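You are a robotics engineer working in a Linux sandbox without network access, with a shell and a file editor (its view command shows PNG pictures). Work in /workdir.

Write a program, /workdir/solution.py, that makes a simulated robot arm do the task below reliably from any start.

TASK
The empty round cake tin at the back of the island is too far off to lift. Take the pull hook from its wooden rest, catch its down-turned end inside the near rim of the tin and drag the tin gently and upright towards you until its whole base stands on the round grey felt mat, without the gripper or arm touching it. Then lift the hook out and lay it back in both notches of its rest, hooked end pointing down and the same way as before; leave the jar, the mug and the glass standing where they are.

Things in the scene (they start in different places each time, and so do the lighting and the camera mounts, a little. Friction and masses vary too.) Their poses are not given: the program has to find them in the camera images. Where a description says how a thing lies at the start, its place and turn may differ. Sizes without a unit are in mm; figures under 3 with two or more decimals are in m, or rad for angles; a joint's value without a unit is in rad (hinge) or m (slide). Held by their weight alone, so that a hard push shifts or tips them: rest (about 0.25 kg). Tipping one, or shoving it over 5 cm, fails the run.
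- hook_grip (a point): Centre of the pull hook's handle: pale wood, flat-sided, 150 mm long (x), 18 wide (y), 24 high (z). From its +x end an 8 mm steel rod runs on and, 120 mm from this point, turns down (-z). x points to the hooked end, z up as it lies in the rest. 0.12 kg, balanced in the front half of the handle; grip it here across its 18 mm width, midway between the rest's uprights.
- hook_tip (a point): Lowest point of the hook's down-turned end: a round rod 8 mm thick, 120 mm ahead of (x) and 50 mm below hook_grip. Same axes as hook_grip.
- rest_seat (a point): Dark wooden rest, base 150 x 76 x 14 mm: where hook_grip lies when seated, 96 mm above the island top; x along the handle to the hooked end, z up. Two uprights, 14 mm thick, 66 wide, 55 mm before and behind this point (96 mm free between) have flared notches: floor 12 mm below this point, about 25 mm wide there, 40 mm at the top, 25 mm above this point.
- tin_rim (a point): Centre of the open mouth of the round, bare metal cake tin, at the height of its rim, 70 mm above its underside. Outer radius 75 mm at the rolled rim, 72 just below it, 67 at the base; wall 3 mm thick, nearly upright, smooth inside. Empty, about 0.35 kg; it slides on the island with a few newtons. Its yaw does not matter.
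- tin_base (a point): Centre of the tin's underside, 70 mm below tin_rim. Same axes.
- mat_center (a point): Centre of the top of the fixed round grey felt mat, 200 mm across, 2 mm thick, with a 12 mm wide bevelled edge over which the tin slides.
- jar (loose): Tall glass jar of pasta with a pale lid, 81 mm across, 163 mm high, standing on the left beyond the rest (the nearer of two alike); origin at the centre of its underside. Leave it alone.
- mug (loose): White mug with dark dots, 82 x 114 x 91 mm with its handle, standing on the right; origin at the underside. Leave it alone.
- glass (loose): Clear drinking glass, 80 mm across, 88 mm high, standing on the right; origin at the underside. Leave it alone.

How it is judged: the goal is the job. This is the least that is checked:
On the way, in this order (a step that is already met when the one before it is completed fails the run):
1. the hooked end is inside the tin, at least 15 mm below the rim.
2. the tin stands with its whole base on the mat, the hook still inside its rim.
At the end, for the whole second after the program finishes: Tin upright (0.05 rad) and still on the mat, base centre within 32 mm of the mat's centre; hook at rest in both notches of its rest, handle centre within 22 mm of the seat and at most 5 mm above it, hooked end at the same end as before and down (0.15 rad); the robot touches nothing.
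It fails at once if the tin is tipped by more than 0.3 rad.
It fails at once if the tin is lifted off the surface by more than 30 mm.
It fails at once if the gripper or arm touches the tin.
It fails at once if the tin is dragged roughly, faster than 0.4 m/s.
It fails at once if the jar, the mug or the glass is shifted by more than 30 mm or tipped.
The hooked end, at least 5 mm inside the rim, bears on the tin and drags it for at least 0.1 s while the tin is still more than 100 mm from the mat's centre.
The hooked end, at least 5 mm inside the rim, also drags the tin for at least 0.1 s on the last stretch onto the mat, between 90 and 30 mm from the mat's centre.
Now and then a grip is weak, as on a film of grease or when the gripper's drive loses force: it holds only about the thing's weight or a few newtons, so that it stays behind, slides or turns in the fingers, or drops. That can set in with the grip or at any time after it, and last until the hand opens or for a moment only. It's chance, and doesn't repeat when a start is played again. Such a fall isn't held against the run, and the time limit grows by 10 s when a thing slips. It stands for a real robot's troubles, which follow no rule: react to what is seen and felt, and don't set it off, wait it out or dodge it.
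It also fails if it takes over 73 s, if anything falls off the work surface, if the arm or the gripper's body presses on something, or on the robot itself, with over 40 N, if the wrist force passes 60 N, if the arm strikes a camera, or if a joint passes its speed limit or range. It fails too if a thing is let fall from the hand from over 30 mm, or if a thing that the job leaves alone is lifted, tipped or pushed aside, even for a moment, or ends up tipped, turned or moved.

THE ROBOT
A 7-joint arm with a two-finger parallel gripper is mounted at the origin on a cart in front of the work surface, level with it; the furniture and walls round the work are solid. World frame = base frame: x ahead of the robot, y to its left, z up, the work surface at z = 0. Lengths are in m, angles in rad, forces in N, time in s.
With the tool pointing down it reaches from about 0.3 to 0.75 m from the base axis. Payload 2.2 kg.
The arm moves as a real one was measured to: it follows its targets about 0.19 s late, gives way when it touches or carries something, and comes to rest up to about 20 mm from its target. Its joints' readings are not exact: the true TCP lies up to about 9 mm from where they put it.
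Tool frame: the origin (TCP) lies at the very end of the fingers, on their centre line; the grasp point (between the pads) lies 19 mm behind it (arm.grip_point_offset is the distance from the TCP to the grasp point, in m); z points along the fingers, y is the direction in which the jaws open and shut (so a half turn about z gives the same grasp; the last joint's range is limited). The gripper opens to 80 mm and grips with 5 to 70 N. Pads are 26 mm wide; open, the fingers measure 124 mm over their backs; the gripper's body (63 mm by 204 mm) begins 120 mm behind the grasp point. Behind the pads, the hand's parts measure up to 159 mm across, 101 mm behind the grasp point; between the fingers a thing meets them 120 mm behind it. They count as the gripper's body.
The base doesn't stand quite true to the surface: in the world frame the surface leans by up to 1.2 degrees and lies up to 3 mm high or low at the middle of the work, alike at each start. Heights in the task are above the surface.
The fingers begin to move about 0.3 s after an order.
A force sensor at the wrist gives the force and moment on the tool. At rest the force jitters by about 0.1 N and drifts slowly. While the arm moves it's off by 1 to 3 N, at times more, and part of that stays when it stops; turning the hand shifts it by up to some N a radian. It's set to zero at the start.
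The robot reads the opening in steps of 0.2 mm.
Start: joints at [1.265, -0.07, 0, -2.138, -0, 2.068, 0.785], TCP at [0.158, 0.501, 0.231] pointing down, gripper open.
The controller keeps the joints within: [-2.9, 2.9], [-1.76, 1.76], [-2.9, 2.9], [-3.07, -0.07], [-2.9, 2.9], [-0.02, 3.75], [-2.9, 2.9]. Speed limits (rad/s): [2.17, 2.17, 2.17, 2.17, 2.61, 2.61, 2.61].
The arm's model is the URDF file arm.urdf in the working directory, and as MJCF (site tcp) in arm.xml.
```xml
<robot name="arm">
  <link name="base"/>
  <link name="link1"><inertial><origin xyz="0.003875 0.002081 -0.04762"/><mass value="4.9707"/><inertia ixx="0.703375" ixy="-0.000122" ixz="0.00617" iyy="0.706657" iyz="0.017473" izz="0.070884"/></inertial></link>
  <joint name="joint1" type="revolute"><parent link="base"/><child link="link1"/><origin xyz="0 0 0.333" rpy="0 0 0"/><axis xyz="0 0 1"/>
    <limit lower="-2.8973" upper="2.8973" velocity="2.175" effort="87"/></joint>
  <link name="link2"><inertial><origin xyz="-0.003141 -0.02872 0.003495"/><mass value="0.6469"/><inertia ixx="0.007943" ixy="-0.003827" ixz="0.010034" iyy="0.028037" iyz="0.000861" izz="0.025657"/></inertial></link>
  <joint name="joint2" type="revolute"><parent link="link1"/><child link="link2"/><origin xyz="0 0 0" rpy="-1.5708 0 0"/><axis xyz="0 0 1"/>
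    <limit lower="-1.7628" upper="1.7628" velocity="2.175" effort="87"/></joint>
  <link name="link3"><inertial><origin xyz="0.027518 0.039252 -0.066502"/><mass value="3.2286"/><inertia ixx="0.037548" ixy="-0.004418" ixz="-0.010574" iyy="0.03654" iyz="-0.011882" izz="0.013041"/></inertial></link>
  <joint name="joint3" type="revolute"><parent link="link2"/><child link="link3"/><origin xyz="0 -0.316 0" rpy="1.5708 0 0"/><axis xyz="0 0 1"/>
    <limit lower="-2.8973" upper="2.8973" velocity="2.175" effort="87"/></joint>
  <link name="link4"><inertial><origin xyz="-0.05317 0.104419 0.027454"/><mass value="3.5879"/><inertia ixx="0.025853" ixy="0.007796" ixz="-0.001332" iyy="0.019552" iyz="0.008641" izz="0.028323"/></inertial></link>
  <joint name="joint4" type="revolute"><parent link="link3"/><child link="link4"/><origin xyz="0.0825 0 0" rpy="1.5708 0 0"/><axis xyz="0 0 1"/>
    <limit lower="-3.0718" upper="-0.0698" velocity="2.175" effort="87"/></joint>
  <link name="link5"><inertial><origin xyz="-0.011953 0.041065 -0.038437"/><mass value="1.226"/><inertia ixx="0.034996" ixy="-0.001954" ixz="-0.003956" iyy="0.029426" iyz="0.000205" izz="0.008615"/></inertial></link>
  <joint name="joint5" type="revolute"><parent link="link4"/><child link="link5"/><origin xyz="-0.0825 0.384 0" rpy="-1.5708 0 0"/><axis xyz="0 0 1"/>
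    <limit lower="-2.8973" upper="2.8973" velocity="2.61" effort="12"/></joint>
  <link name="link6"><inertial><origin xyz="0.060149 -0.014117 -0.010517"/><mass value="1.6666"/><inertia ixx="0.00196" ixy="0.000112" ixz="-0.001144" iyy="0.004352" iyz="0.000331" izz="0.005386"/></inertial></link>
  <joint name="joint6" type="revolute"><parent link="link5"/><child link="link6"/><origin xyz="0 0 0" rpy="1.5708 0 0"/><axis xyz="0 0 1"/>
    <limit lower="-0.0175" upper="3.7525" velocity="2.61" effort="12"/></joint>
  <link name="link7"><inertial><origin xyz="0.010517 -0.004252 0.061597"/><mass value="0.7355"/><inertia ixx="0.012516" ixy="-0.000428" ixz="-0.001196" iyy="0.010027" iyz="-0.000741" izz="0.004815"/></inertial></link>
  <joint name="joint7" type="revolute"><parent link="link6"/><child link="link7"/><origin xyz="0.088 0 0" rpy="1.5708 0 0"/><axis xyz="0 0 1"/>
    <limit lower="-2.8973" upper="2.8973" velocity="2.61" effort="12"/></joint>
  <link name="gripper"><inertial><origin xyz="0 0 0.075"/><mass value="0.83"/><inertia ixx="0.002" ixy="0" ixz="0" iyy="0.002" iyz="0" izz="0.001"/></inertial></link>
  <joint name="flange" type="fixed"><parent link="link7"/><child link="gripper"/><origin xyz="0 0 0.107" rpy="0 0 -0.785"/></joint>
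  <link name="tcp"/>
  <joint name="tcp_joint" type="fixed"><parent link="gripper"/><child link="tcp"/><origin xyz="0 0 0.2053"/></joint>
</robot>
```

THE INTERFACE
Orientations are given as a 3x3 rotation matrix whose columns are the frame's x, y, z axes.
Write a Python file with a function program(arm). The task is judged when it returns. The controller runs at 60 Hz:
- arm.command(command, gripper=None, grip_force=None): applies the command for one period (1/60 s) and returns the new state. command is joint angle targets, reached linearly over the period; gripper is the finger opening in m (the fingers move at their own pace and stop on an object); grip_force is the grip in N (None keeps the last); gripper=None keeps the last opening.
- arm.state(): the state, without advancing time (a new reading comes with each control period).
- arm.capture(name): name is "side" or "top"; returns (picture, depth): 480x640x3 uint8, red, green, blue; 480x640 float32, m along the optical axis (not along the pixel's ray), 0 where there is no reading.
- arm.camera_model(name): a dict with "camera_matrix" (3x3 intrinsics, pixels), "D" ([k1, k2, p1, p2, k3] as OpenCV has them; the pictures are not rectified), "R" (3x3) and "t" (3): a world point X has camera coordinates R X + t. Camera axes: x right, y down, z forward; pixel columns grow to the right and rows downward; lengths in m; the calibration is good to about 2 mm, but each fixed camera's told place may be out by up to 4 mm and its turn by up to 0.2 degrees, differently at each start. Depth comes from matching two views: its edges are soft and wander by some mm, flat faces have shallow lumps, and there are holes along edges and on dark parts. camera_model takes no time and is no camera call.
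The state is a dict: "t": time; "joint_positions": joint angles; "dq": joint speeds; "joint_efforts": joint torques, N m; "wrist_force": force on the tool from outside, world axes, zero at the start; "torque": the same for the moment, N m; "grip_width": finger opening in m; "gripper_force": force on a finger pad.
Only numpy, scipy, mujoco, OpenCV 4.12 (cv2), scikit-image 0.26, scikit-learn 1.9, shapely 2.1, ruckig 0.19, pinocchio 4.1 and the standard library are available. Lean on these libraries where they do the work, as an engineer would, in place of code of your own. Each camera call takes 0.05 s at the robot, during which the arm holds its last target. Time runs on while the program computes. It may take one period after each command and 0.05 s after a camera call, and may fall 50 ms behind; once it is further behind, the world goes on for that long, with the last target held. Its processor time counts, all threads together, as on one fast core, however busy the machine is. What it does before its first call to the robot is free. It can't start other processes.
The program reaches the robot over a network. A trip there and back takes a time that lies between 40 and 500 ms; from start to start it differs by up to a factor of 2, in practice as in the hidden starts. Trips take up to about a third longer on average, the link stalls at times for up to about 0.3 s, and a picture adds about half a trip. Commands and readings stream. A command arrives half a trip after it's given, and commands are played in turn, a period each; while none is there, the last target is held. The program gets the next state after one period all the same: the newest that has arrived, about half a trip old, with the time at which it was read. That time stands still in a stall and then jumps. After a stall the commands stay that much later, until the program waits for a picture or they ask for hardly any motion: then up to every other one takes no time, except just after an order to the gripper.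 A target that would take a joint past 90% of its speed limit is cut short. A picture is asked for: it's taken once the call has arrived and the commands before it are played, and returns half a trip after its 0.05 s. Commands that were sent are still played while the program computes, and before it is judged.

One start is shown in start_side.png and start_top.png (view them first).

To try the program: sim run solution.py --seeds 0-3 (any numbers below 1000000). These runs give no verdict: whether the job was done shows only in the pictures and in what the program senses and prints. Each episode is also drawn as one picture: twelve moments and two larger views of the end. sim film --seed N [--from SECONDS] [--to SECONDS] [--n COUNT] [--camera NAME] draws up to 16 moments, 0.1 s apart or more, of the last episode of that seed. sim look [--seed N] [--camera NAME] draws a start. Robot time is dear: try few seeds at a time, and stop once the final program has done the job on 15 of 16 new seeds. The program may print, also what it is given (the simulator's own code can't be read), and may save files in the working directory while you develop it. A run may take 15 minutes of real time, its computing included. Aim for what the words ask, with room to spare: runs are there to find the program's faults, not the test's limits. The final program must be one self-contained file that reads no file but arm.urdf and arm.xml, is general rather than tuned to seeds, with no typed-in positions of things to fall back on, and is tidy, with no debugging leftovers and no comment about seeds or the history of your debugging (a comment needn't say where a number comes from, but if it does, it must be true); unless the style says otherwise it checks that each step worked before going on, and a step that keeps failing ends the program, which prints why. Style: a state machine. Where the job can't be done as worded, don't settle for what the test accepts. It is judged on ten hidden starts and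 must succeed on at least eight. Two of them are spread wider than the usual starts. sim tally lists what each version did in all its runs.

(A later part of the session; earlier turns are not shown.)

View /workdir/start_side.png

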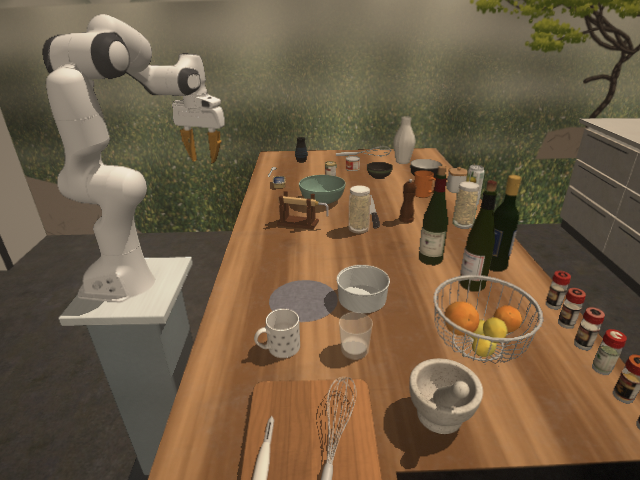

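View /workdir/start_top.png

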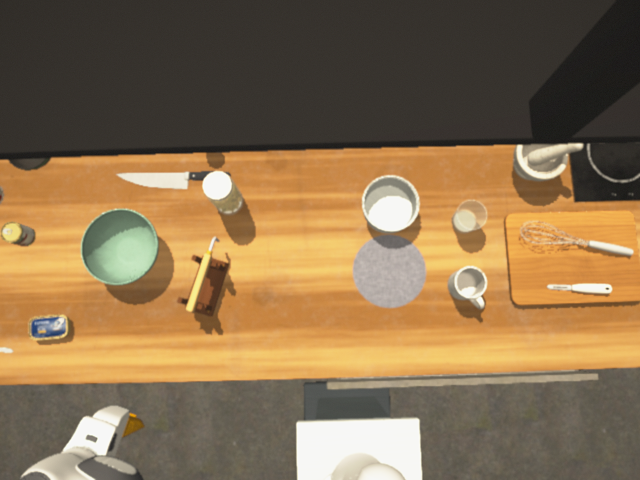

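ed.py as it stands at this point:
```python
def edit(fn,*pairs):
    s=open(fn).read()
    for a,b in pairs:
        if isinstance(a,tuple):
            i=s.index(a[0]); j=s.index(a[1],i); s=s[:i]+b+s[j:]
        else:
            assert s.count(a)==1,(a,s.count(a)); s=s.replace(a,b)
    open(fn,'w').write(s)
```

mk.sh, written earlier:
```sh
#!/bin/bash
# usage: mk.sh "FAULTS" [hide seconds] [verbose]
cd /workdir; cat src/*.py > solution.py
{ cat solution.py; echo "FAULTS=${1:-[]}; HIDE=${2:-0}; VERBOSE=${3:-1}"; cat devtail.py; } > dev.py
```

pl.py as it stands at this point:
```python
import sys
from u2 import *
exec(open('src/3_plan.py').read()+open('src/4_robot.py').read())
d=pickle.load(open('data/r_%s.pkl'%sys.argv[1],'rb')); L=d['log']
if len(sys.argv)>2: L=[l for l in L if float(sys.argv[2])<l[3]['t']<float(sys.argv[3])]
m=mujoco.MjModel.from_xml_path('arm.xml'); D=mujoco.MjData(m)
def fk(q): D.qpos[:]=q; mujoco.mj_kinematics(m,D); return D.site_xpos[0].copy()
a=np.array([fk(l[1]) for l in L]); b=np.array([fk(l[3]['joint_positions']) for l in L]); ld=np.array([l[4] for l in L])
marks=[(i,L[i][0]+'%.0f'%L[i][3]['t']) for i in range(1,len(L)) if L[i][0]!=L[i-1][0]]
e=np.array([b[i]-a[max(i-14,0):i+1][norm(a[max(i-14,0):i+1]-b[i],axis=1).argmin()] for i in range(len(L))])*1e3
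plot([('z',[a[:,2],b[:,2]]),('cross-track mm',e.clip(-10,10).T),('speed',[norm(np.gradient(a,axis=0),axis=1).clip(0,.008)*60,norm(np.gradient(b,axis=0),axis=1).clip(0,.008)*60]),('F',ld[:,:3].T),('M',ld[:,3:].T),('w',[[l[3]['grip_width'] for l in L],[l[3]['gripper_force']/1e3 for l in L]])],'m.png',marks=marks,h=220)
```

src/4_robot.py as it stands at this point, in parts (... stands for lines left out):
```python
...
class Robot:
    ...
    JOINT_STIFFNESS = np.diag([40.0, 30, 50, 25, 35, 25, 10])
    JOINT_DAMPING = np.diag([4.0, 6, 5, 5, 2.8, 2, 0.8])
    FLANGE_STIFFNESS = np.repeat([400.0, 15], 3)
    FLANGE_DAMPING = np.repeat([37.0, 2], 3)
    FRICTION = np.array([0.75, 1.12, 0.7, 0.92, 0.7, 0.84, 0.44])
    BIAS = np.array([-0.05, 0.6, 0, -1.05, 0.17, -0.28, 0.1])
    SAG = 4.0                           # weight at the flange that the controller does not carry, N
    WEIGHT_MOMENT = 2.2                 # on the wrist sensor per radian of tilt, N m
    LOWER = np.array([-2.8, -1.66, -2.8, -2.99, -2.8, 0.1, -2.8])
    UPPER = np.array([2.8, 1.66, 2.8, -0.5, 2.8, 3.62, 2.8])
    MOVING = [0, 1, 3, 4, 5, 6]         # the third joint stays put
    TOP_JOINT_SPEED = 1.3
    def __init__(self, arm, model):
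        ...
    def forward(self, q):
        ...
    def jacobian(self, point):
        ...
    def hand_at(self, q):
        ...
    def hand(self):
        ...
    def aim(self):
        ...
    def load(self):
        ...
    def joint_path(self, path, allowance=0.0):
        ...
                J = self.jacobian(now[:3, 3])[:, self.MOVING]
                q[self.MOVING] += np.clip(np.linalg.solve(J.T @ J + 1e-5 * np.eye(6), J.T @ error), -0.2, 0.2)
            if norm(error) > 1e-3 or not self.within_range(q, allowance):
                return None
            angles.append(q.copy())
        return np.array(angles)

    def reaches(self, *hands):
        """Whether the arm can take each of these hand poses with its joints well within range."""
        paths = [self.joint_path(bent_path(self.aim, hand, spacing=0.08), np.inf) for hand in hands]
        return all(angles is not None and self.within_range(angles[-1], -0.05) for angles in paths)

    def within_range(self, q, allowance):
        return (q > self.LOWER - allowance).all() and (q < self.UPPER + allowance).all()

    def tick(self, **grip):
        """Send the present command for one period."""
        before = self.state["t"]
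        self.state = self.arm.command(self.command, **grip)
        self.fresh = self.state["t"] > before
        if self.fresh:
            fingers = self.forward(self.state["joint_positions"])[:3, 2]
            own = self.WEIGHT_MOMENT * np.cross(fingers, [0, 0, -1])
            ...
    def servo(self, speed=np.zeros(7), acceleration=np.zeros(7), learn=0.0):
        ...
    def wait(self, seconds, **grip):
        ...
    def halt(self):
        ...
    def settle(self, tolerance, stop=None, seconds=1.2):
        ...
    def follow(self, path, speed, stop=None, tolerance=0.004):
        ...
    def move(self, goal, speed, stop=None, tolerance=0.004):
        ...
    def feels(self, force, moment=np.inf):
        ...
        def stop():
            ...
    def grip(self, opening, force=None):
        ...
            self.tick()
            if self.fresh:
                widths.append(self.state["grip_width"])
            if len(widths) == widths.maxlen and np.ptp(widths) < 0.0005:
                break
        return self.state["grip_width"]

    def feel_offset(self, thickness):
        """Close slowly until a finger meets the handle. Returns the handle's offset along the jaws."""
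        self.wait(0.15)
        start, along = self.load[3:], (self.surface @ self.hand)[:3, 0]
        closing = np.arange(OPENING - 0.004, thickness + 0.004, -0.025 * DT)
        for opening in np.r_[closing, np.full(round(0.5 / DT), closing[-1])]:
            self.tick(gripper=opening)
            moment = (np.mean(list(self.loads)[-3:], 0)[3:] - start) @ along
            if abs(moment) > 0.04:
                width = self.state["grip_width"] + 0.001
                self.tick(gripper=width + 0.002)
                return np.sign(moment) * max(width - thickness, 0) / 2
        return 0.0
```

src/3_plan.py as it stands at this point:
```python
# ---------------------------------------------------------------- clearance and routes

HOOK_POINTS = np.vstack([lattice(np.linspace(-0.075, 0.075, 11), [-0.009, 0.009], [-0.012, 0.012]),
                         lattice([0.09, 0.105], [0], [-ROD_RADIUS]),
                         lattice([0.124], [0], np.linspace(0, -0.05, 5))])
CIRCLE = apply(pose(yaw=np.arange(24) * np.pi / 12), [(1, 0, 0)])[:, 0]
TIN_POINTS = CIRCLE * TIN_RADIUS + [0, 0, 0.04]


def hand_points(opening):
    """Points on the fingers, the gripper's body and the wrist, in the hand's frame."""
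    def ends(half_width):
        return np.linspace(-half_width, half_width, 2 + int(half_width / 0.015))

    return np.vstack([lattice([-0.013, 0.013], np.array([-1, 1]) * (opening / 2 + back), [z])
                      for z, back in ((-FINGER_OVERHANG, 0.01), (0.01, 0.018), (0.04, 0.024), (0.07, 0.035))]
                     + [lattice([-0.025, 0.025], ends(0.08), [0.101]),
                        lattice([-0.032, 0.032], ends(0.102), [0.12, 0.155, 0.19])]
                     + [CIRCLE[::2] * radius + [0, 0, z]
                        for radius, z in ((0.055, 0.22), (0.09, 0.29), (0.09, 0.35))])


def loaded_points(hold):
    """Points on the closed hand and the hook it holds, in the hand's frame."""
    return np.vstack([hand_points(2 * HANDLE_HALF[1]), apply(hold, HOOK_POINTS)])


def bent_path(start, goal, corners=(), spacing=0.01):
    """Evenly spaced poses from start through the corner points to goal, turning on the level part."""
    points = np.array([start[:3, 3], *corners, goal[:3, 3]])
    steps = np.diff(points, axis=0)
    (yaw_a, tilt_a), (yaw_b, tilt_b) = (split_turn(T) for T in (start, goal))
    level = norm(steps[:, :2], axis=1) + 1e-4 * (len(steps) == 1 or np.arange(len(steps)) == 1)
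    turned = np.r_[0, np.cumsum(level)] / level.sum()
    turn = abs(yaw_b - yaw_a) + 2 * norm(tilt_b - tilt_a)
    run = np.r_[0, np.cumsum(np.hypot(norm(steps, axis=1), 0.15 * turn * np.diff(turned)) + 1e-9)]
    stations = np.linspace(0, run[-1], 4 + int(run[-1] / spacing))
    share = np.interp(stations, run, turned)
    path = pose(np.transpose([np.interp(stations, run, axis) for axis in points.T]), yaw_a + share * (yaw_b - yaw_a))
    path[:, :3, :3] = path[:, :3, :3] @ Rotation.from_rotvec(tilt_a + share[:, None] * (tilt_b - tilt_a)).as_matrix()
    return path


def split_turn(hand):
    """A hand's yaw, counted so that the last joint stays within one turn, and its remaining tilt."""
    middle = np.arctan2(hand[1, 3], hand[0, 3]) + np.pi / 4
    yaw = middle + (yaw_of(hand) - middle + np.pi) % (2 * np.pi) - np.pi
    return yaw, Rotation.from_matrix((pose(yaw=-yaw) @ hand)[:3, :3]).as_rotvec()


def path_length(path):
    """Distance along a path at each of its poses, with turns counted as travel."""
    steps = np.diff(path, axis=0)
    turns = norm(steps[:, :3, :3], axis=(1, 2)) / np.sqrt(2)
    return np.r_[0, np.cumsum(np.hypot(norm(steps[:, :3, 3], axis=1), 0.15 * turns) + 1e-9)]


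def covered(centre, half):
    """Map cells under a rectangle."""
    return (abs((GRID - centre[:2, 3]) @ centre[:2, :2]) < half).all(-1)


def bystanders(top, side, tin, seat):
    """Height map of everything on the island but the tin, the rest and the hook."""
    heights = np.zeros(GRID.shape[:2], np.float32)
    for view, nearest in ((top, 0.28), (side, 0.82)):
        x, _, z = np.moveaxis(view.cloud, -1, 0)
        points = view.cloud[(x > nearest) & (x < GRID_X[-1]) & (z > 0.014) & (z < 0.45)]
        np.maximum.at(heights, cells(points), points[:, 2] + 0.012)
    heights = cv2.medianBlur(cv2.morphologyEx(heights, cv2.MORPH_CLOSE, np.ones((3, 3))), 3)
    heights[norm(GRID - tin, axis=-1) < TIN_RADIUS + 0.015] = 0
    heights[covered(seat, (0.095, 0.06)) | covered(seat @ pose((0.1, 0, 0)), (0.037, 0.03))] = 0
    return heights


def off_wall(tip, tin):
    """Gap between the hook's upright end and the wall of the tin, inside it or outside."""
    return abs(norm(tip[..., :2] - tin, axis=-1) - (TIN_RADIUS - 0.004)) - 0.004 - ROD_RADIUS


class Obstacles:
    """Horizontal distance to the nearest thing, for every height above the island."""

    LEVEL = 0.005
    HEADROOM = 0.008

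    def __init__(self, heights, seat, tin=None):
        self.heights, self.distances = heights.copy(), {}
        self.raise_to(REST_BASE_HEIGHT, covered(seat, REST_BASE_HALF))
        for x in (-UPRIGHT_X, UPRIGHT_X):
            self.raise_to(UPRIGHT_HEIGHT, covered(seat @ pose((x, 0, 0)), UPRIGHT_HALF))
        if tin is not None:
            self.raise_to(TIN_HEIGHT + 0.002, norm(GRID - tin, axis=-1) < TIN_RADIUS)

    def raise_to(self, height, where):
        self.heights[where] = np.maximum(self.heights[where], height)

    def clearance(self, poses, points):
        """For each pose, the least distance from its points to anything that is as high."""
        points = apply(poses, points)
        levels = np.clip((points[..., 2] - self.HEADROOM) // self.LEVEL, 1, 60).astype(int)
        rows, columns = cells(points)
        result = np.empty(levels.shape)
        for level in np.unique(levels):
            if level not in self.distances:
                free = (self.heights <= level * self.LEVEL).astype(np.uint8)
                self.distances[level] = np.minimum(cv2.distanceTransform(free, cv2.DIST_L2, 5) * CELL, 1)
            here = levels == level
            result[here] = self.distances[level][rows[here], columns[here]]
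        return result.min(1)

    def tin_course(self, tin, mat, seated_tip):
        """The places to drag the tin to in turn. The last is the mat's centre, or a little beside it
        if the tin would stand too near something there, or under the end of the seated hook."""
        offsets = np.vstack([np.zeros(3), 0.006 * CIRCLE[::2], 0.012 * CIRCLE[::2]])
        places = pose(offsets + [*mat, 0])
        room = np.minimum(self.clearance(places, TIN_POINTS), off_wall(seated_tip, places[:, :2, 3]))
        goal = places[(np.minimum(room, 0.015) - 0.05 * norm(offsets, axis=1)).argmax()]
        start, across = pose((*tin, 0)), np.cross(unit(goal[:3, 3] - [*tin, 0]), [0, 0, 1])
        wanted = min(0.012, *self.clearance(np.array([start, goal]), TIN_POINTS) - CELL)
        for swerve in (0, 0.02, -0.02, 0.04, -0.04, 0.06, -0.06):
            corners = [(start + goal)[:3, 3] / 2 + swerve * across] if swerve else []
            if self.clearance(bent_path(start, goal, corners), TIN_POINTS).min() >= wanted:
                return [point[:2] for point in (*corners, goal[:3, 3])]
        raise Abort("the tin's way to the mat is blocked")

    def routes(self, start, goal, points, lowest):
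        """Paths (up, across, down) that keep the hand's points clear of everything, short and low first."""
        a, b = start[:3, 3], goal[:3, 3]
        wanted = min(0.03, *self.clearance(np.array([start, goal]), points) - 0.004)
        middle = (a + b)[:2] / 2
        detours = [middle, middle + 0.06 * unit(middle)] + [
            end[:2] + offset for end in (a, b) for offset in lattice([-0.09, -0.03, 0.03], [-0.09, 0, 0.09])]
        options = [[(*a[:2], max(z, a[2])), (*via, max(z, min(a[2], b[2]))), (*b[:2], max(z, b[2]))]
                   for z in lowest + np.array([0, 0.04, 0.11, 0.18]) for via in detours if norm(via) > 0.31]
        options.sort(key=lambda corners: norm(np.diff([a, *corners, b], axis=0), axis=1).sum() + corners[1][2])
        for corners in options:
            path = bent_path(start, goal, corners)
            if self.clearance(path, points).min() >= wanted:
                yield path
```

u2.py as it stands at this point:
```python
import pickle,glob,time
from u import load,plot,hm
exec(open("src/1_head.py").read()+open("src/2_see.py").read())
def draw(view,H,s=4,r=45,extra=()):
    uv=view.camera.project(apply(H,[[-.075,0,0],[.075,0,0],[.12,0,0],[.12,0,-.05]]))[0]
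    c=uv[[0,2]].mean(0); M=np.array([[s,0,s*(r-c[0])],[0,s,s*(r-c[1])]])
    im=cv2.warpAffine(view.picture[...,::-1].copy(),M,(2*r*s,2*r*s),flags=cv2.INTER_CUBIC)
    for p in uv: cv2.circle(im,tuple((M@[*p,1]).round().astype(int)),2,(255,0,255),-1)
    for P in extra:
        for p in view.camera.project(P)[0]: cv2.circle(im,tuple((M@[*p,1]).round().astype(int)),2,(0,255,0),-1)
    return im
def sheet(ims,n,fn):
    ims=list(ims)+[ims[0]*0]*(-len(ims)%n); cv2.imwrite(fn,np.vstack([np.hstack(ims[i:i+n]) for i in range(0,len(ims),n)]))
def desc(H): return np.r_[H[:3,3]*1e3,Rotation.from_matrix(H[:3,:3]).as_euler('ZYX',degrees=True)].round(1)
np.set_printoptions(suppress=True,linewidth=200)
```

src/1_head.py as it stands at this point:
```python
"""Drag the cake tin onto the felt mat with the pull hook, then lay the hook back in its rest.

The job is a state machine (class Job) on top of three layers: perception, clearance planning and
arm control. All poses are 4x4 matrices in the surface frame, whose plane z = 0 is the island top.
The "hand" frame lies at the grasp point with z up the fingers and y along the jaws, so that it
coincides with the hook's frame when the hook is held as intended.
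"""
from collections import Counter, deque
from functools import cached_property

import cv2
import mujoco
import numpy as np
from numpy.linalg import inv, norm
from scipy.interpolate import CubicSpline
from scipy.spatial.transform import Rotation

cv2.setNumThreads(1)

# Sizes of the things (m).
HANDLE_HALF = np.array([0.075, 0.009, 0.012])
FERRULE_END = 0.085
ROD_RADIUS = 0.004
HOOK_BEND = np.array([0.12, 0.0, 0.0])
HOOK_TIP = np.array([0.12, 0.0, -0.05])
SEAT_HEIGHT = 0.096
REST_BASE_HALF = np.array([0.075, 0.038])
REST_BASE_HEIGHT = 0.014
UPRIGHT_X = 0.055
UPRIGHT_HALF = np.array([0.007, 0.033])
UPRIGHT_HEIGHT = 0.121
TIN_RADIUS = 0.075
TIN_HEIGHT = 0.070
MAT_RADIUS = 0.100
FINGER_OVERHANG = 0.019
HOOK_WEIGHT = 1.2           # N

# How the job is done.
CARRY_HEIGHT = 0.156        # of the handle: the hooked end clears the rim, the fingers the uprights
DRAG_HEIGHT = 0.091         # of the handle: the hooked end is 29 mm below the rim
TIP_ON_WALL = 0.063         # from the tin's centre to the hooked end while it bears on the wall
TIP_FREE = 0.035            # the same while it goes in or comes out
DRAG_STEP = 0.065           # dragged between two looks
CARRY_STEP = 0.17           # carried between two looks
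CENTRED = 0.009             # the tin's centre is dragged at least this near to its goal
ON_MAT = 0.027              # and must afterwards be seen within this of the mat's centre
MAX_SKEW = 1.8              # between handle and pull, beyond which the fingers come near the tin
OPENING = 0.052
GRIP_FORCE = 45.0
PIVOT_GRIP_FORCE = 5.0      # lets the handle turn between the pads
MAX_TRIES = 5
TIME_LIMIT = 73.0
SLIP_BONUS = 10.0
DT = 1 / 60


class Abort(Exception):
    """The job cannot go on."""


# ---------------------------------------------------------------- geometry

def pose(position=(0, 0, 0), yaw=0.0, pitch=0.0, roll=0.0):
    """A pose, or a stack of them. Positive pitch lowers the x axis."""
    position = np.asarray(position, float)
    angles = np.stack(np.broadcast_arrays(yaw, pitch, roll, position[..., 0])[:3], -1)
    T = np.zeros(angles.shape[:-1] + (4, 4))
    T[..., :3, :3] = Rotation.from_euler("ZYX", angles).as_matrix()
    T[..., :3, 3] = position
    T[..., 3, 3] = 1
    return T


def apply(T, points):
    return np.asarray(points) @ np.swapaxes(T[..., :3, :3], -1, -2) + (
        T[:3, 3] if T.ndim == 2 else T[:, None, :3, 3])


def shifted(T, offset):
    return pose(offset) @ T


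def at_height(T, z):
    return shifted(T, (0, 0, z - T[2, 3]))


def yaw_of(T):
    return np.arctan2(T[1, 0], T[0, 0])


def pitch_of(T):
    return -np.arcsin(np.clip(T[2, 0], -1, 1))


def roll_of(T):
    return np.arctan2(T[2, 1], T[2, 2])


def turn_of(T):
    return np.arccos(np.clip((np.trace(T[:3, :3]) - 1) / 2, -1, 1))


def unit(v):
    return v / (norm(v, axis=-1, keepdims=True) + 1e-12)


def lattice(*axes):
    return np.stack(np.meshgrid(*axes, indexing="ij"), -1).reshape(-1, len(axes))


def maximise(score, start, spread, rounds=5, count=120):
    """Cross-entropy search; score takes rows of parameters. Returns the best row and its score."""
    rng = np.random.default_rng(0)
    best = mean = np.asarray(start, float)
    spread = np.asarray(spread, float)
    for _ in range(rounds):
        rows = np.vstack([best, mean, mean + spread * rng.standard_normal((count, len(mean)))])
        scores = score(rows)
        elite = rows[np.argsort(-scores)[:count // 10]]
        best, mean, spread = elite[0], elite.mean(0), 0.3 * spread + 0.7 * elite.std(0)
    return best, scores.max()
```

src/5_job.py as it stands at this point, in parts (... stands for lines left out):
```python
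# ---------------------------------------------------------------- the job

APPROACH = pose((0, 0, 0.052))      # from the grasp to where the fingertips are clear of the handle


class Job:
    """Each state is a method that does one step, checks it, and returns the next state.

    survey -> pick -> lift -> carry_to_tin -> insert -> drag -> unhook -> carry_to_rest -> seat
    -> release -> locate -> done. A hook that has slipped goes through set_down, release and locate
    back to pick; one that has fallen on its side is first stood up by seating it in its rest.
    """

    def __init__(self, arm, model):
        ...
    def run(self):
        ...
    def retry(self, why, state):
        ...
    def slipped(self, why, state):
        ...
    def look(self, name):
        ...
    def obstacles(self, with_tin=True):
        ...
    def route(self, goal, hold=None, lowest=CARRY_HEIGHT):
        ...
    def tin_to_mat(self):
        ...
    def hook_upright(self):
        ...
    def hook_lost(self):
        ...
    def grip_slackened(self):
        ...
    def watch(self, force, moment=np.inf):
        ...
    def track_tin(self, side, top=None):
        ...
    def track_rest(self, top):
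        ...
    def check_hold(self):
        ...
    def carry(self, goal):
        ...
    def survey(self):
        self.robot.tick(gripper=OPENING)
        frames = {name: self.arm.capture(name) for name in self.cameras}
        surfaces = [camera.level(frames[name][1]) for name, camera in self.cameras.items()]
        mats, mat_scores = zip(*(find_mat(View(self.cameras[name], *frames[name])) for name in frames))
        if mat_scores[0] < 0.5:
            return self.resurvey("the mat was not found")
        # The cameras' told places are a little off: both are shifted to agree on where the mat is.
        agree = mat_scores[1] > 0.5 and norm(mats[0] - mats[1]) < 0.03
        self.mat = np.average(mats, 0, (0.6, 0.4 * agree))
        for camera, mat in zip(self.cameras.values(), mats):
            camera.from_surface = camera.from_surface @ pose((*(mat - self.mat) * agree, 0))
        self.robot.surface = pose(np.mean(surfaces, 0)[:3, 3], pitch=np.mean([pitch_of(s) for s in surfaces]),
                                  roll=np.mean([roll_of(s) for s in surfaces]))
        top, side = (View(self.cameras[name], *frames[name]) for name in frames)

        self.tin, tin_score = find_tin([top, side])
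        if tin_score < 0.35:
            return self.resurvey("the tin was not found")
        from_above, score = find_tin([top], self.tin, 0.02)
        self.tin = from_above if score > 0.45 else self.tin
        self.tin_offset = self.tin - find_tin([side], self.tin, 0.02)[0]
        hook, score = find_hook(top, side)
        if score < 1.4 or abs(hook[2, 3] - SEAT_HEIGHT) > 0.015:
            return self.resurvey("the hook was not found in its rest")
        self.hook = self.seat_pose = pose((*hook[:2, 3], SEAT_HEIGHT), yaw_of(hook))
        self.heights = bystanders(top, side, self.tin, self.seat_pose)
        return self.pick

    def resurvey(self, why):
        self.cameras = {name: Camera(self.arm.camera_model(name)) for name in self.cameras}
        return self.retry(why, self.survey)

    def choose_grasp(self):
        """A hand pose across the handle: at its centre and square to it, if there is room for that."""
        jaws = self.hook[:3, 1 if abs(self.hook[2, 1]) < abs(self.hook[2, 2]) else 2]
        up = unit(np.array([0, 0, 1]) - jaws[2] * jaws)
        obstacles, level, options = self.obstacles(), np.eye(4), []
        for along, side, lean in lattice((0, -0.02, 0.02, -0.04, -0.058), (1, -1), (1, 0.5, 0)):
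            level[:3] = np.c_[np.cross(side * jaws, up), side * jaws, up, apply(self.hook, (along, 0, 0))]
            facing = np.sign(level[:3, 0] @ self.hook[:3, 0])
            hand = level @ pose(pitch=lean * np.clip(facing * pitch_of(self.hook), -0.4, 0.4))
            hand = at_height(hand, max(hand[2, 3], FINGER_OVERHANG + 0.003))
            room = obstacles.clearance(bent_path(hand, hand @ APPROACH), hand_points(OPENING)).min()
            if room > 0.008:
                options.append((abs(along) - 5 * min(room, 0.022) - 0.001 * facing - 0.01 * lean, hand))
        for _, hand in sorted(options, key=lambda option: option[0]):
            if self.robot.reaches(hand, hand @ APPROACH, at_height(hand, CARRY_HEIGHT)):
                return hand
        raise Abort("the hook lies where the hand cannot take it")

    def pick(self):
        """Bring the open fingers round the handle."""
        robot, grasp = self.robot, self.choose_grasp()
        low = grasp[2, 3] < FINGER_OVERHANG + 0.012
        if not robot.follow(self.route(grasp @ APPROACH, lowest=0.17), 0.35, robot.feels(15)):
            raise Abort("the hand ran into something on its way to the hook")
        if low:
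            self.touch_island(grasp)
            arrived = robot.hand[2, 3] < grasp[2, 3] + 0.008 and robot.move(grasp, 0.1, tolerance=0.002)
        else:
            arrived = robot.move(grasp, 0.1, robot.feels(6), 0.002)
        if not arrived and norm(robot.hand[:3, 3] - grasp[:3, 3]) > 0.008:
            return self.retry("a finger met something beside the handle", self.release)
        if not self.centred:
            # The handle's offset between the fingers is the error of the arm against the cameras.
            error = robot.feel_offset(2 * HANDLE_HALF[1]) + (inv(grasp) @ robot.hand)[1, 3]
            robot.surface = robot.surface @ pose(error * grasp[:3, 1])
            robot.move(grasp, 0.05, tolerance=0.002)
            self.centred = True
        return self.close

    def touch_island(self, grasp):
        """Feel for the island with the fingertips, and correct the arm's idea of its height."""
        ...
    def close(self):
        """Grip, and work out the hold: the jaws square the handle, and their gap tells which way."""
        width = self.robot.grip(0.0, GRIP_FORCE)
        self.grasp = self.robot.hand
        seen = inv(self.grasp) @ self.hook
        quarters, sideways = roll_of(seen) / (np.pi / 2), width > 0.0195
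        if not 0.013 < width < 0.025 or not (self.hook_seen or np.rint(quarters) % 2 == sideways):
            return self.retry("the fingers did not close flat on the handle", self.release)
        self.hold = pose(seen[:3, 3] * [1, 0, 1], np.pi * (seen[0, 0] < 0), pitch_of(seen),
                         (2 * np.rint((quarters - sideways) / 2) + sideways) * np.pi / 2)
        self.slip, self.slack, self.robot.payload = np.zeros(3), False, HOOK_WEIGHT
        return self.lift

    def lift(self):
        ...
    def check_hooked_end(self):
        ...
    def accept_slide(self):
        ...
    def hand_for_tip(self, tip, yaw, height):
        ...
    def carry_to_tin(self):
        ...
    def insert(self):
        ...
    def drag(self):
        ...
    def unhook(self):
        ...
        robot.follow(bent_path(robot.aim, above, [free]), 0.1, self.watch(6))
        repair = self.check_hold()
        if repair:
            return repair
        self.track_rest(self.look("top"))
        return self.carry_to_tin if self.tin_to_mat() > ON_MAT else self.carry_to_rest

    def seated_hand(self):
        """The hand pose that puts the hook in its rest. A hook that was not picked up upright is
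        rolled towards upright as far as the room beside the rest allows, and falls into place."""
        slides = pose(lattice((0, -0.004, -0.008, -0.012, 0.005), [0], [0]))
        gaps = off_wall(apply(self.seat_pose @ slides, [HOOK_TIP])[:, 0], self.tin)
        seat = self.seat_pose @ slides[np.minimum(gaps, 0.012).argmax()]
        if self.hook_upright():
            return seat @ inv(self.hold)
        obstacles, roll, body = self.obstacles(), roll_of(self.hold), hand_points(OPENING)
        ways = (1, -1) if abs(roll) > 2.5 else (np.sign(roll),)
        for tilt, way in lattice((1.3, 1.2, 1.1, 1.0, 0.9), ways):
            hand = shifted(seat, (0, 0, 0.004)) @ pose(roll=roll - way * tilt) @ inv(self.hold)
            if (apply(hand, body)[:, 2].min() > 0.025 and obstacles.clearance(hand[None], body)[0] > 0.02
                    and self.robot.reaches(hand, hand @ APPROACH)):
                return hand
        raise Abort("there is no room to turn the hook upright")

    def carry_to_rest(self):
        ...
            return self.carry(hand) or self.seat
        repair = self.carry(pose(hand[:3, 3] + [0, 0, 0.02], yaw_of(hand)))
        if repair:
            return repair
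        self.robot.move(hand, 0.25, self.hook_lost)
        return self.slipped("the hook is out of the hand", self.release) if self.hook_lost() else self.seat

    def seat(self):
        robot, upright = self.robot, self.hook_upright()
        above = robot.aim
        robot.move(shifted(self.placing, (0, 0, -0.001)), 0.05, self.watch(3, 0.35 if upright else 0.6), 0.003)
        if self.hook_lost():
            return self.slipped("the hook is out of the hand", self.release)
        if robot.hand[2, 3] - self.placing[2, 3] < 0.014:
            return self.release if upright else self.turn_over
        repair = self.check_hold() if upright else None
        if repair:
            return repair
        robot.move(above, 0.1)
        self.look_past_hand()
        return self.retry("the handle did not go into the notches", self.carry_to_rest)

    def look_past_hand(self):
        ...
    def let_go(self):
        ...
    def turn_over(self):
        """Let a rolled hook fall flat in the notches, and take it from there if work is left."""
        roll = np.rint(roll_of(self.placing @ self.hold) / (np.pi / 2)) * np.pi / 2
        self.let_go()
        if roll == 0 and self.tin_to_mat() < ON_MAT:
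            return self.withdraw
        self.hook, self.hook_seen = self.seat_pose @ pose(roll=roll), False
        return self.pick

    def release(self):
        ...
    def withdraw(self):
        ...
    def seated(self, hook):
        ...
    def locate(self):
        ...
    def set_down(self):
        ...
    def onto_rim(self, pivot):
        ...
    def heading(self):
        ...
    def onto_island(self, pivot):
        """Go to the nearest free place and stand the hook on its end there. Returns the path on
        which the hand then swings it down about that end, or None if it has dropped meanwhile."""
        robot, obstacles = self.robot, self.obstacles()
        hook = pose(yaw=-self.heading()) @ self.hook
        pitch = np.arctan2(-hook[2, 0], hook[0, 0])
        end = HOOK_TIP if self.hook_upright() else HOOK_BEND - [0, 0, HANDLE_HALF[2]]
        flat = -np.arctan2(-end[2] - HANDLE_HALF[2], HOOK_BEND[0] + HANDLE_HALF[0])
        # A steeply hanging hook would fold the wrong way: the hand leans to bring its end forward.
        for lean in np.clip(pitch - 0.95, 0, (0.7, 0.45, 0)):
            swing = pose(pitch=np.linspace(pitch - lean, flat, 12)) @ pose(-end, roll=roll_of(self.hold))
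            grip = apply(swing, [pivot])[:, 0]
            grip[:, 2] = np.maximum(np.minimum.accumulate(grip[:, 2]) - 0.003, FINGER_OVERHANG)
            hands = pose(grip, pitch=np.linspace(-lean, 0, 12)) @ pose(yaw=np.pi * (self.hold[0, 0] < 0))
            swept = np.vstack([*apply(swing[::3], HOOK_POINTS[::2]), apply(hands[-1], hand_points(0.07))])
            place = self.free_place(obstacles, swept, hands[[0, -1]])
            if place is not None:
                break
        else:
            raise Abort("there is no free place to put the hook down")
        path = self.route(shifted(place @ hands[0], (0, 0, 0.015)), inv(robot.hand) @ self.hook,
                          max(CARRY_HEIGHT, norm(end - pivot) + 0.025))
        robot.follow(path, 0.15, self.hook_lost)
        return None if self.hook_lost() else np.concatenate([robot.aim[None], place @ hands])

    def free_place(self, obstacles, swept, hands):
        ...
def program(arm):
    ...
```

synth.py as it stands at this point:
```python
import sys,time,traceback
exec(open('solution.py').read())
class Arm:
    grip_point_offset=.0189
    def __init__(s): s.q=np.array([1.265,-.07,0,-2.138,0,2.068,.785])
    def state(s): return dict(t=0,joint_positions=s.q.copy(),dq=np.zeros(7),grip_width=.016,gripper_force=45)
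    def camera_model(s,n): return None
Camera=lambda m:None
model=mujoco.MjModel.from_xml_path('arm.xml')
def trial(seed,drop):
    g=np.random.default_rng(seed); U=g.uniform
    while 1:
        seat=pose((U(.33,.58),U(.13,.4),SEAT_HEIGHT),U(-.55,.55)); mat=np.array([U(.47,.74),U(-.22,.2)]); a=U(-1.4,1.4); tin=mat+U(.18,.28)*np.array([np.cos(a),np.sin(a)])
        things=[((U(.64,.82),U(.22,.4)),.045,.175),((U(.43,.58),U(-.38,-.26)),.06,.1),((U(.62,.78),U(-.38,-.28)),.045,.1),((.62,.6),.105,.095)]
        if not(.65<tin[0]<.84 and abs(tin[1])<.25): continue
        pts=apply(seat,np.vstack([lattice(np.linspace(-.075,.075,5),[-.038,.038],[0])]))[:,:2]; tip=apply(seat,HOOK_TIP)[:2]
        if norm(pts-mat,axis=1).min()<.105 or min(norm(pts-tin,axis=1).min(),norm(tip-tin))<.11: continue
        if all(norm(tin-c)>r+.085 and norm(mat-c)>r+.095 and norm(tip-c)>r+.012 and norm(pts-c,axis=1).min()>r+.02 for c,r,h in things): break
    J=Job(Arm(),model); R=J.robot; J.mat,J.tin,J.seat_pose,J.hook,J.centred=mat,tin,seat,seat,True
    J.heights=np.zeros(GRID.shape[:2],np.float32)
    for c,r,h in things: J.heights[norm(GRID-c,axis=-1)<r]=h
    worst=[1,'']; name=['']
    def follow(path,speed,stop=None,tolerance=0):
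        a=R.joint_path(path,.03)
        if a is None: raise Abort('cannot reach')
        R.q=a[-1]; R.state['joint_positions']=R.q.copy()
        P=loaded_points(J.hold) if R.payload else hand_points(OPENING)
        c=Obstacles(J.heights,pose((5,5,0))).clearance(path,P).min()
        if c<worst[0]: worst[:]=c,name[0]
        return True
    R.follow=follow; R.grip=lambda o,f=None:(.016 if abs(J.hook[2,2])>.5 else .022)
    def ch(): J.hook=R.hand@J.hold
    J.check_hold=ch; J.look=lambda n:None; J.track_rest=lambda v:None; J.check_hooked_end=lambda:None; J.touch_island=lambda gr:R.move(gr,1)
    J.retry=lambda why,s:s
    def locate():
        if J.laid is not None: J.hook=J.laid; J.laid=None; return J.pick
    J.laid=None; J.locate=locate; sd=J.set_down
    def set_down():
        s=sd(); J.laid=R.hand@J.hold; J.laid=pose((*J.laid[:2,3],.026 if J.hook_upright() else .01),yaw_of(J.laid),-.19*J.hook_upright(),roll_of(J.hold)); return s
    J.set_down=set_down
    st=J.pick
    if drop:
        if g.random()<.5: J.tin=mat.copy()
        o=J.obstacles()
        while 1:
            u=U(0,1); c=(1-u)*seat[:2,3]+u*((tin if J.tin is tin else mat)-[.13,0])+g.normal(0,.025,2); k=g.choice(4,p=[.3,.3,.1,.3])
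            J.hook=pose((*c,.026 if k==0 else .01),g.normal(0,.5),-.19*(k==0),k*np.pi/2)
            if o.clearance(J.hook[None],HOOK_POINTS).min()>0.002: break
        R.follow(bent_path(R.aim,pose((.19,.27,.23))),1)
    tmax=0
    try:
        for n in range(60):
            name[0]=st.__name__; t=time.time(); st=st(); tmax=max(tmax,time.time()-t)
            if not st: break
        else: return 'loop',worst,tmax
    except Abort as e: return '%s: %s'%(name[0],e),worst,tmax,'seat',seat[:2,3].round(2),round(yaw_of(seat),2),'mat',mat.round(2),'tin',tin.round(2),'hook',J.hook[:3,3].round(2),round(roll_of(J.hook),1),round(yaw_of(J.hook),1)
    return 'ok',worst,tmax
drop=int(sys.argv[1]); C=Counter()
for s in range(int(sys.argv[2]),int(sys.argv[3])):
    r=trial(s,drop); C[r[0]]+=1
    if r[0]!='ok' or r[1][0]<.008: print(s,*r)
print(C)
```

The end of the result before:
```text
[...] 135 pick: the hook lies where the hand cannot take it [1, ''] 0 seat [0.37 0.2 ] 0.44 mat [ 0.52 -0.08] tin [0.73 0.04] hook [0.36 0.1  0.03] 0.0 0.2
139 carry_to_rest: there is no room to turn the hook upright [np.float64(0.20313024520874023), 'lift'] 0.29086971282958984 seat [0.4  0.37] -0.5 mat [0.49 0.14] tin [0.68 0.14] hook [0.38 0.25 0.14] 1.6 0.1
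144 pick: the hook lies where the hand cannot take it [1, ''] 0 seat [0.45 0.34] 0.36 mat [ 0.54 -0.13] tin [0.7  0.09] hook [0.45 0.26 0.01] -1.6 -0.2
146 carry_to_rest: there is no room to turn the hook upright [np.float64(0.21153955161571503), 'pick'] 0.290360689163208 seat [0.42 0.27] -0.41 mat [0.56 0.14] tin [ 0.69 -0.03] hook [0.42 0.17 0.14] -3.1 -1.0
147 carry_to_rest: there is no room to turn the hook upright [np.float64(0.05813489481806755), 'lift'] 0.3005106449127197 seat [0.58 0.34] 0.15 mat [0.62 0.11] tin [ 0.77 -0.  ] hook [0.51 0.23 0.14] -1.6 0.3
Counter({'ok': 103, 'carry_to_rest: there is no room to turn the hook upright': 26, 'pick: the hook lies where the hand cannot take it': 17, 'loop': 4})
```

```bash
cd /workdir; cat > v.py <<'E'
src=open('synth.py').read().split('def trial')[0]; exec(src)
np.set_printoptions(suppress=True,linewidth=200)
for xy,yaw in (((.44,.22),-.5),((.49,.32),-.22),((.57,.37),.38),((.35,.18),0),((.41,.32),.04),((.49,.27),.44),((.42,.27),-.41),((.45,.27),0)):
 for sgn in (1,-1):
  for facing in (0,np.pi):
    o=[]
    for tilt in (1.3,1.0):
      R=Robot(Arm(),model); hand=pose((*xy,.1),yaw,0,sgn*tilt)@pose(yaw=facing)
      a=R.joint_path(bent_path(R.aim,hand,spacing=.08),np.inf); o.append(None if a is None else (a[-1].round(2).tolist(),bool(R.within_range(a[-1],-.05))))
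    print(xy,yaw,sgn,round(facing),*o)
E
python v.py
```

```text
(0.44, 0.22) -0.5 1 0 ([-0.0, 0.22, 0.0, -2.73, 2.01, 1.93, -0.61], True) ([0.19, 0.02, 0.0, -2.72, 1.98, 2.35, -0.35], True)
(0.44, 0.22) -0.5 1 3 ([-0.0, 0.22, 0.0, -2.73, -4.27, 1.93, 2.53], False) ([0.19, 0.02, 0.0, -2.72, -4.3, 2.35, 2.79], False)
(0.44, 0.22) -0.5 -1 0 ([0.72, 1.27, 0.0, -0.74, -0.48, 0.79, 1.91], True) ([0.68, 0.86, 0.0, -1.32, -0.35, 1.23, 2.01], True)
(0.44, 0.22) -0.5 -1 3 ([0.72, 1.27, 0.0, -0.74, -0.48, 0.79, -1.23], True) ([0.68, 0.86, 0.0, -1.32, -0.35, 1.23, -1.13], True)
(0.49, 0.32) -0.22 1 0 ([0.18, 0.41, 0.0, -2.38, 1.85, 1.96, -0.44], True) ([0.31, 0.26, 0.0, -2.38, 1.73, 2.32, -0.19], True)
(0.49, 0.32) -0.22 1 3 ([0.18, 0.41, 0.0, -2.38, -4.43, 1.96, 2.7], False) None
(0.49, 0.32) -0.22 -1 0 None None
(0.49, 0.32) -0.22 -1 3 None None
(0.57, 0.37) 0.38 1 0 ([0.16, 0.9, 0.0, -1.49, 1.23, 1.62, -0.05], True) ([0.24, 0.73, 0.0, -1.61, 1.06, 1.87, 0.06], True)
(0.57, 0.37) 0.38 1 3 None ([0.24, 0.73, 0.0, -1.61, 1.06, 1.87, -3.08], False)
(0.57, 0.37) 0.38 -1 0 None ([0.91, 1.06, 0.0, -1.01, -0.82, 1.45, 1.48], True)
(0.57, 0.37) 0.38 -1 3 None ([0.91, 1.06, 0.0, -1.01, -0.82, 1.45, -1.66], True)
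(0.35, 0.18) 0 1 0 ([-0.24, 0.28, 0.0, -2.62, 1.28, 1.78, -0.55], True) ([-0.08, 0.02, 0.0, -2.73, 1.26, 2.06, -0.33], True)
(0.35, 0.18) 0 1 3 None None
(0.35, 0.18) 0 -1 0 ([0.94, 0.67, 0.0, -1.88, -0.62, 1.35, 2.01], True) ([0.88, 0.42, 0.0, -2.09, -0.57, 1.62, 1.97], True)
(0.35, 0.18) 0 -1 3 ([0.94, 0.67, 0.0, -1.88, -0.62, 1.35, -1.13], True) ([0.88, 0.42, 0.0, -2.09, -0.57, 1.62, -1.17], True)
(0.41, 0.32) 0.04 1 0 ([0.15, 0.38, 0.0, -2.43, 1.58, 1.86, -0.45], True) ([0.29, 0.19, 0.0, -2.48, 1.5, 2.19, -0.22], True)
(0.41, 0.32) 0.04 1 3 ([0.15, 0.38, 0.0, -2.43, -4.7, 1.86, 2.7], False) ([0.07, 0.66, 0.0, -2.17, -1.74, 4.16, -0.43], False)
(0.41, 0.32) 0.04 -1 0 ([1.02, 1.09, 0.0, -1.09, -0.66, 1.05, 1.81], True) ([0.97, 0.79, 0.0, -1.45, -0.54, 1.38, 1.86], True)
(0.41, 0.32) 0.04 -1 3 ([1.02, 1.09, 0.0, -1.09, -0.66, 1.05, -1.34], True) ([0.97, 0.79, 0.0, -1.45, -0.54, 1.38, -1.29], True)
(0.49, 0.27) 0.44 1 0 ([0.02, 0.72, 0.0, -1.8, 1.08, 1.56, -0.23], True) ([0.11, 0.52, 0.0, -1.94, 0.96, 1.82, -0.13], True)
(0.49, 0.27) 0.44 1 3 ([0.04, 1.43, 0.0, -0.82, -2.03, 4.84, 0.02], False) ([0.11, 0.52, 0.0, -1.94, 0.96, 1.82, -3.27], False)
(0.49, 0.27) 0.44 -1 0 ([0.97, 0.8, 0.0, -1.66, -0.99, 1.47, 1.77], True) ([0.89, 0.59, 0.0, -1.82, -0.87, 1.73, 1.71], True)
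(0.49, 0.27) 0.44 -1 3 ([0.97, 0.8, 0.0, -1.66, -0.99, 1.47, -1.37], True) ([0.89, 0.59, 0.0, -1.82, -0.87, 1.73, -1.44], True)
(0.42, 0.27) -0.41 1 0 ([0.13, 0.22, 0.0, -2.73, 2.05, 1.94, -0.61], True) ([0.31, 0.03, 0.0, -2.7, 2.01, 2.37, -0.35], True)
(0.42, 0.27) -0.41 1 3 ([0.13, 0.22, 0.0, -2.73, -4.23, 1.94, 2.53], False) ([0.31, 0.03, 0.0, -2.7, -4.27, 2.37, 2.79], False)
(0.42, 0.27) -0.41 -1 0 None ([0.78, 0.89, 0.0, -1.25, -0.34, 1.2, 2.01], True)
(0.42, 0.27) -0.41 -1 3 None ([0.78, 0.89, 0.0, -1.25, -0.34, 1.2, -1.13], True)
(0.45, 0.27) 0 1 0 ([0.02, 0.42, 0.0, -2.36, 1.49, 1.83, -0.41], True) ([0.16, 0.24, 0.0, -2.42, 1.41, 2.14, -0.2], True)
(0.45, 0.27) 0 1 3 ([0.02, 0.42, 0.0, -2.36, -4.79, 1.83, 2.73], False) ([-0.04, 0.71, 0.0, -2.05, -1.84, 4.2, -0.35], False)
(0.45, 0.27) 0 -1 0 ([0.92, 1.04, 0.0, -1.19, -0.71, 1.11, 1.8], True) ([0.86, 0.76, 0.0, -1.51, -0.58, 1.42, 1.83], True)
(0.45, 0.27) 0 -1 3 ([0.92, 1.04, 0.0, -1.19, -0.71, 1.11, -1.35], True) ([0.86, 0.76, 0.0, -1.51, -0.58, 1.42, -1.31], True)
```

```bash
cd /workdir; python - <<'E'
from ed import edit
edit('src/4_robot.py',
(("    def reaches(self","    def within_range"),'''    def reaches(self, *hands):
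        """Whether the arm can take each of these hand poses with its joints well within range."""
        for hand in hands:
            upright = pose(hand[:3, 3], yaw_of(hand))
            angles = self.joint_path(np.vstack([bent_path(self.aim, upright, spacing=0.1),
                                                bent_path(upright, hand, spacing=0.1)]), np.inf)
            if angles is None or not self.within_range(angles[-1], -0.05):
                return False
        return True

'''))
edit('src/3_plan.py',("HEADROOM = 0.008","HEADROOM = 0.005"),("np.clip((points[..., 2] - self.HEADROOM) // self.LEVEL, 1, 60)","np.clip(np.rint((points[..., 2] - self.HEADROOM) / self.LEVEL), 1, 60)"))
edit('src/1_head.py',("OPENING = 0.052\n","OPENING = 0.052\nNARROW_OPENING = 0.038      # where there is little room beside the handle\n"))
edit('src/5_job.py',
('''

class Job:''','''

def squared_hold(hand, hook, sideways):
    """The hook's pose in the hand once the jaws have squared it, across its height if sideways."""
    seen = inv(hand) @ hook
    quarters = 2 * np.rint((roll_of(seen) / (np.pi / 2) - sideways) / 2) + sideways
    return pose(seen[:3, 3] * [1, 0, 1], np.pi * (seen[0, 0] < 0), pitch_of(seen), quarters * np.pi / 2)


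def on_its_side(hook):
    return abs(hook[2, 1]) > abs(hook[2, 2])


class Job:'''),
(("    def choose_grasp(self):","        if low:"),'''    def choose_grasp(self):
        """A hand pose across the handle, at its centre and square to it if there is room for that,
        and the opening to come in with."""
        sideways = on_its_side(self.hook)
        jaws = self.hook[:3, 2 if sideways else 1]
        up = unit(np.array([0, 0, 1]) - jaws[2] * jaws)
        obstacles, level, options = self.obstacles(), np.eye(4), []
        for along, side, lean, opening in lattice((0, -0.012, 0.012, -0.024, 0.024, -0.04, 0.04, -0.058),
                                                  (1, -1), (1, 0.5, 0), (OPENING, NARROW_OPENING)):
            level[:3] = np.c_[np.cross(side * jaws, up), side * jaws, up, apply(self.hook, (along, 0, 0))]
            facing = np.sign(level[:3, 0] @ self.hook[:3, 0])
            hand = level @ pose(pitch=lean * np.clip(facing * pitch_of(self.hook), -0.4, 0.4))
            hand = at_height(hand, max(hand[2, 3], FINGER_OVERHANG + (0.004 if opening == OPENING else 0.008)))
            room = obstacles.clearance(np.array([hand, hand @ APPROACH]), hand_points(opening)).min()
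            if room > 0.005:
                cost = abs(along) - 5 * min(room, 0.022) - 0.001 * facing - 0.01 * lean - 2 * opening
                options.append((cost, hand, opening))
        dead_ends = set()
        for _, hand, opening in sorted(options, key=lambda option: option[0]):
            hold = squared_hold(hand, self.hook, sideways)
            facing = hold[0, 0] > 0
            if facing not in dead_ends and self.robot.reaches(hand, hand @ APPROACH, at_height(hand, CARRY_HEIGHT)):
                if hold[2, 2] > 0.5 or self.righting_pose(pose(yaw=yaw_of(hold), roll=roll_of(hold))) is not None:
                    return hand, opening
                dead_ends.add(facing)
        raise Abort("the hook lies where the hand cannot take it")

    def pick(self):
        """Bring the open fingers round the handle."""
        robot = self.robot
        grasp, opening = self.choose_grasp()
        robot.tick(gripper=opening)
        low = grasp[2, 3] < FINGER_OVERHANG + 0.012
        if not robot.follow(self.route(grasp @ APPROACH, lowest=0.17), 0.35, robot.feels(15)):
            raise Abort("the hand ran into something on its way to the hook")
'''),
("robot.feel_offset(2 * HANDLE_HALF[1])","robot.feel_offset(opening, 2 * HANDLE_HALF[1])"),
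(("        self.grasp = self.robot.hand\n","        self.slip, self.slack, self.robot"),'''        self.grasp, sideways = self.robot.hand, width > 0.0195
        if not 0.013 < width < 0.025 or not (self.hook_seen or sideways == on_its_side(self.hook)):
            return self.retry("the fingers did not close flat on the handle", self.release)
        self.hold = squared_hold(self.grasp, self.hook, sideways)
'''),
(("    def seated_hand(self):","    def seat(self):"),'''    def clear_seat(self):
        """The seat, moved a little along the rest if the hooked end would come down on the tin."""
        seats = self.seat_pose @ pose(lattice((0, -0.004, -0.008, -0.012, 0.005), [0], [0]))
        return seats[np.minimum(off_wall(apply(seats, [HOOK_TIP])[:, 0], self.tin), 0.012).argmax()]

    def righting_pose(self, hold):
        """The hand pose that lays a hook that is not held upright in the notches, rolled towards upright
        as far as the room beside the rest allows, so that it falls on its next face. None if there is none."""
        obstacles, roll, body = self.obstacles(), roll_of(hold), hand_points(OPENING)
        seat = self.clear_seat() if hold[0, 0] > 0 else self.seat_pose @ pose(yaw=np.pi)
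        for tilt, way in lattice((1.3, 1.15, 1.0, 0.9), (-1, 1) if abs(roll) > 2.5 else [np.sign(roll)]):
            hand = shifted(seat, (0, 0, 0.004)) @ pose(roll=roll - way * tilt) @ inv(hold)
            above = shifted(hand, (0, 0, CARRY_HEIGHT - SEAT_HEIGHT))
            visited = np.vstack([bent_path(self.unrolled(above), above), [hand, hand @ APPROACH]])
            if (apply(hand, body)[:, 2].min() > 0.025 and obstacles.clearance(visited, body).min() > 0.012
                    and self.robot.reaches(hand, above, hand @ APPROACH)):
                return hand
        return None

    @staticmethod
    def unrolled(hand):
        return pose(hand[:3, 3] + [0, 0, 0.02], yaw_of(hand))

    def carry_to_rest(self):
        self.accept_slide()
        self.placing = self.clear_seat() @ inv(self.hold) if self.hook_upright() else self.righting_pose(self.hold)
        if self.placing is None:
            return self.retry("the hook cannot be turned upright as it is held", self.set_down)
        above = shifted(self.placing, (0, 0, CARRY_HEIGHT - SEAT_HEIGHT))
        if self.hook_upright():
            return self.carry(above) or self.seat
        repair = self.carry(self.unrolled(above))
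        if repair:
            return repair
        self.robot.move(above, 0.25, self.hook_lost)
        return self.slipped("the hook is out of the hand", self.release) if self.hook_lost() else self.seat

'''),
(("        roll = np.rint(roll_of(self.placing","        return self.pick\n\n    def release"),'''        placed = self.placing @ self.hold
        self.hook = pose((*placed[:2, 3], SEAT_HEIGHT), yaw_of(placed),
                         roll=np.rint(roll_of(placed) / (np.pi / 2)) * np.pi / 2)
        self.hook_seen = False
        self.let_go()
        if self.seated(self.hook) and self.tin_to_mat() < ON_MAT:
            return self.withdraw
'''),
("apply(hands[-1], hand_points(0.07))","apply(swing[-1], hand_points(0.09)),\n                               apply(hands[-1], hand_points(OPENING))"))
edit('src/4_robot.py',("def feel_offset(self, thickness):","def feel_offset(self, opening, thickness):"),("np.arange(OPENING - 0.004","np.arange(opening - 0.004"),("for opening in np.r_[closing","for order in np.r_[closing"),("self.tick(gripper=opening)\n            moment","self.tick(gripper=order)\n            moment"))
edit('devtail.py',("def w(t):\n        r=fo(t)","def w(*t):\n        r=fo(*t)"))
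edit('synth.py',("R.follow=follow;","R.follow=follow; R.tick=lambda **k:None;"),("J.laid=pose((*J.laid[:2,3]","J.laid=pose((*J.laid[:2,3]"))
E
./mk.sh;export OMP_NUM_THREADS=1; python synth.py 0 0 100 > o1 & python synth.py 1 0 75 > o2 & python synth.py 1 75 150 > o3; wait; cat o1 o2 o3
```

```text
Counter({'ok': 100})
3 ok [np.float64(0.006000000052154064), 'carry_to_rest'] 0.3683440685272217
23 pick: the hook lies where the hand cannot take it [1, ''] 0 seat [0.58 0.21] 0.31 mat [0.51 0.03] tin [ 0.7  -0.06] hook [0.51 0.13 0.01] -1.6 0.1
30 ok [np.float64(0.0), 'carry_to_rest'] 0.3803384304046631
39 pick: the hook lies where the hand cannot take it [1, ''] 0 seat [0.46 0.28] -0.4 mat [0.55 0.02] tin [0.69 0.17] hook [0.47 0.21 0.03] 0.0 -0.4
45 pick: the hook lies where the hand cannot take it [1, ''] 0 seat [0.38 0.16] 0.54 mat [0.57 0.07] tin [ 0.69 -0.06] hook [0.42 0.11 0.01] -1.6 0.7
Counter({'ok': 72, 'pick: the hook lies where the hand cannot take it': 3})
79 pick: the hook lies where the hand cannot take it [1, ''] 0 seat [0.35 0.21] -0.39 mat [ 0.61 -0.1 ] tin [0.66 0.09] hook [0.48 0.17 0.01] -1.6 1.0
99 pick: the hook lies where the hand cannot take it [1, ''] 0 seat [0.57 0.22] -0.29 mat [0.66 0.02] tin [0.83 0.19] hook [0.67 0.17 0.01] 1.6 1.0
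145 ok [np.float64(0.006590699777007103), 'turn_over'] 0.34680843353271484
Counter({'ok': 73, 'pick: the hook lies where the hand cannot take it': 2})
```

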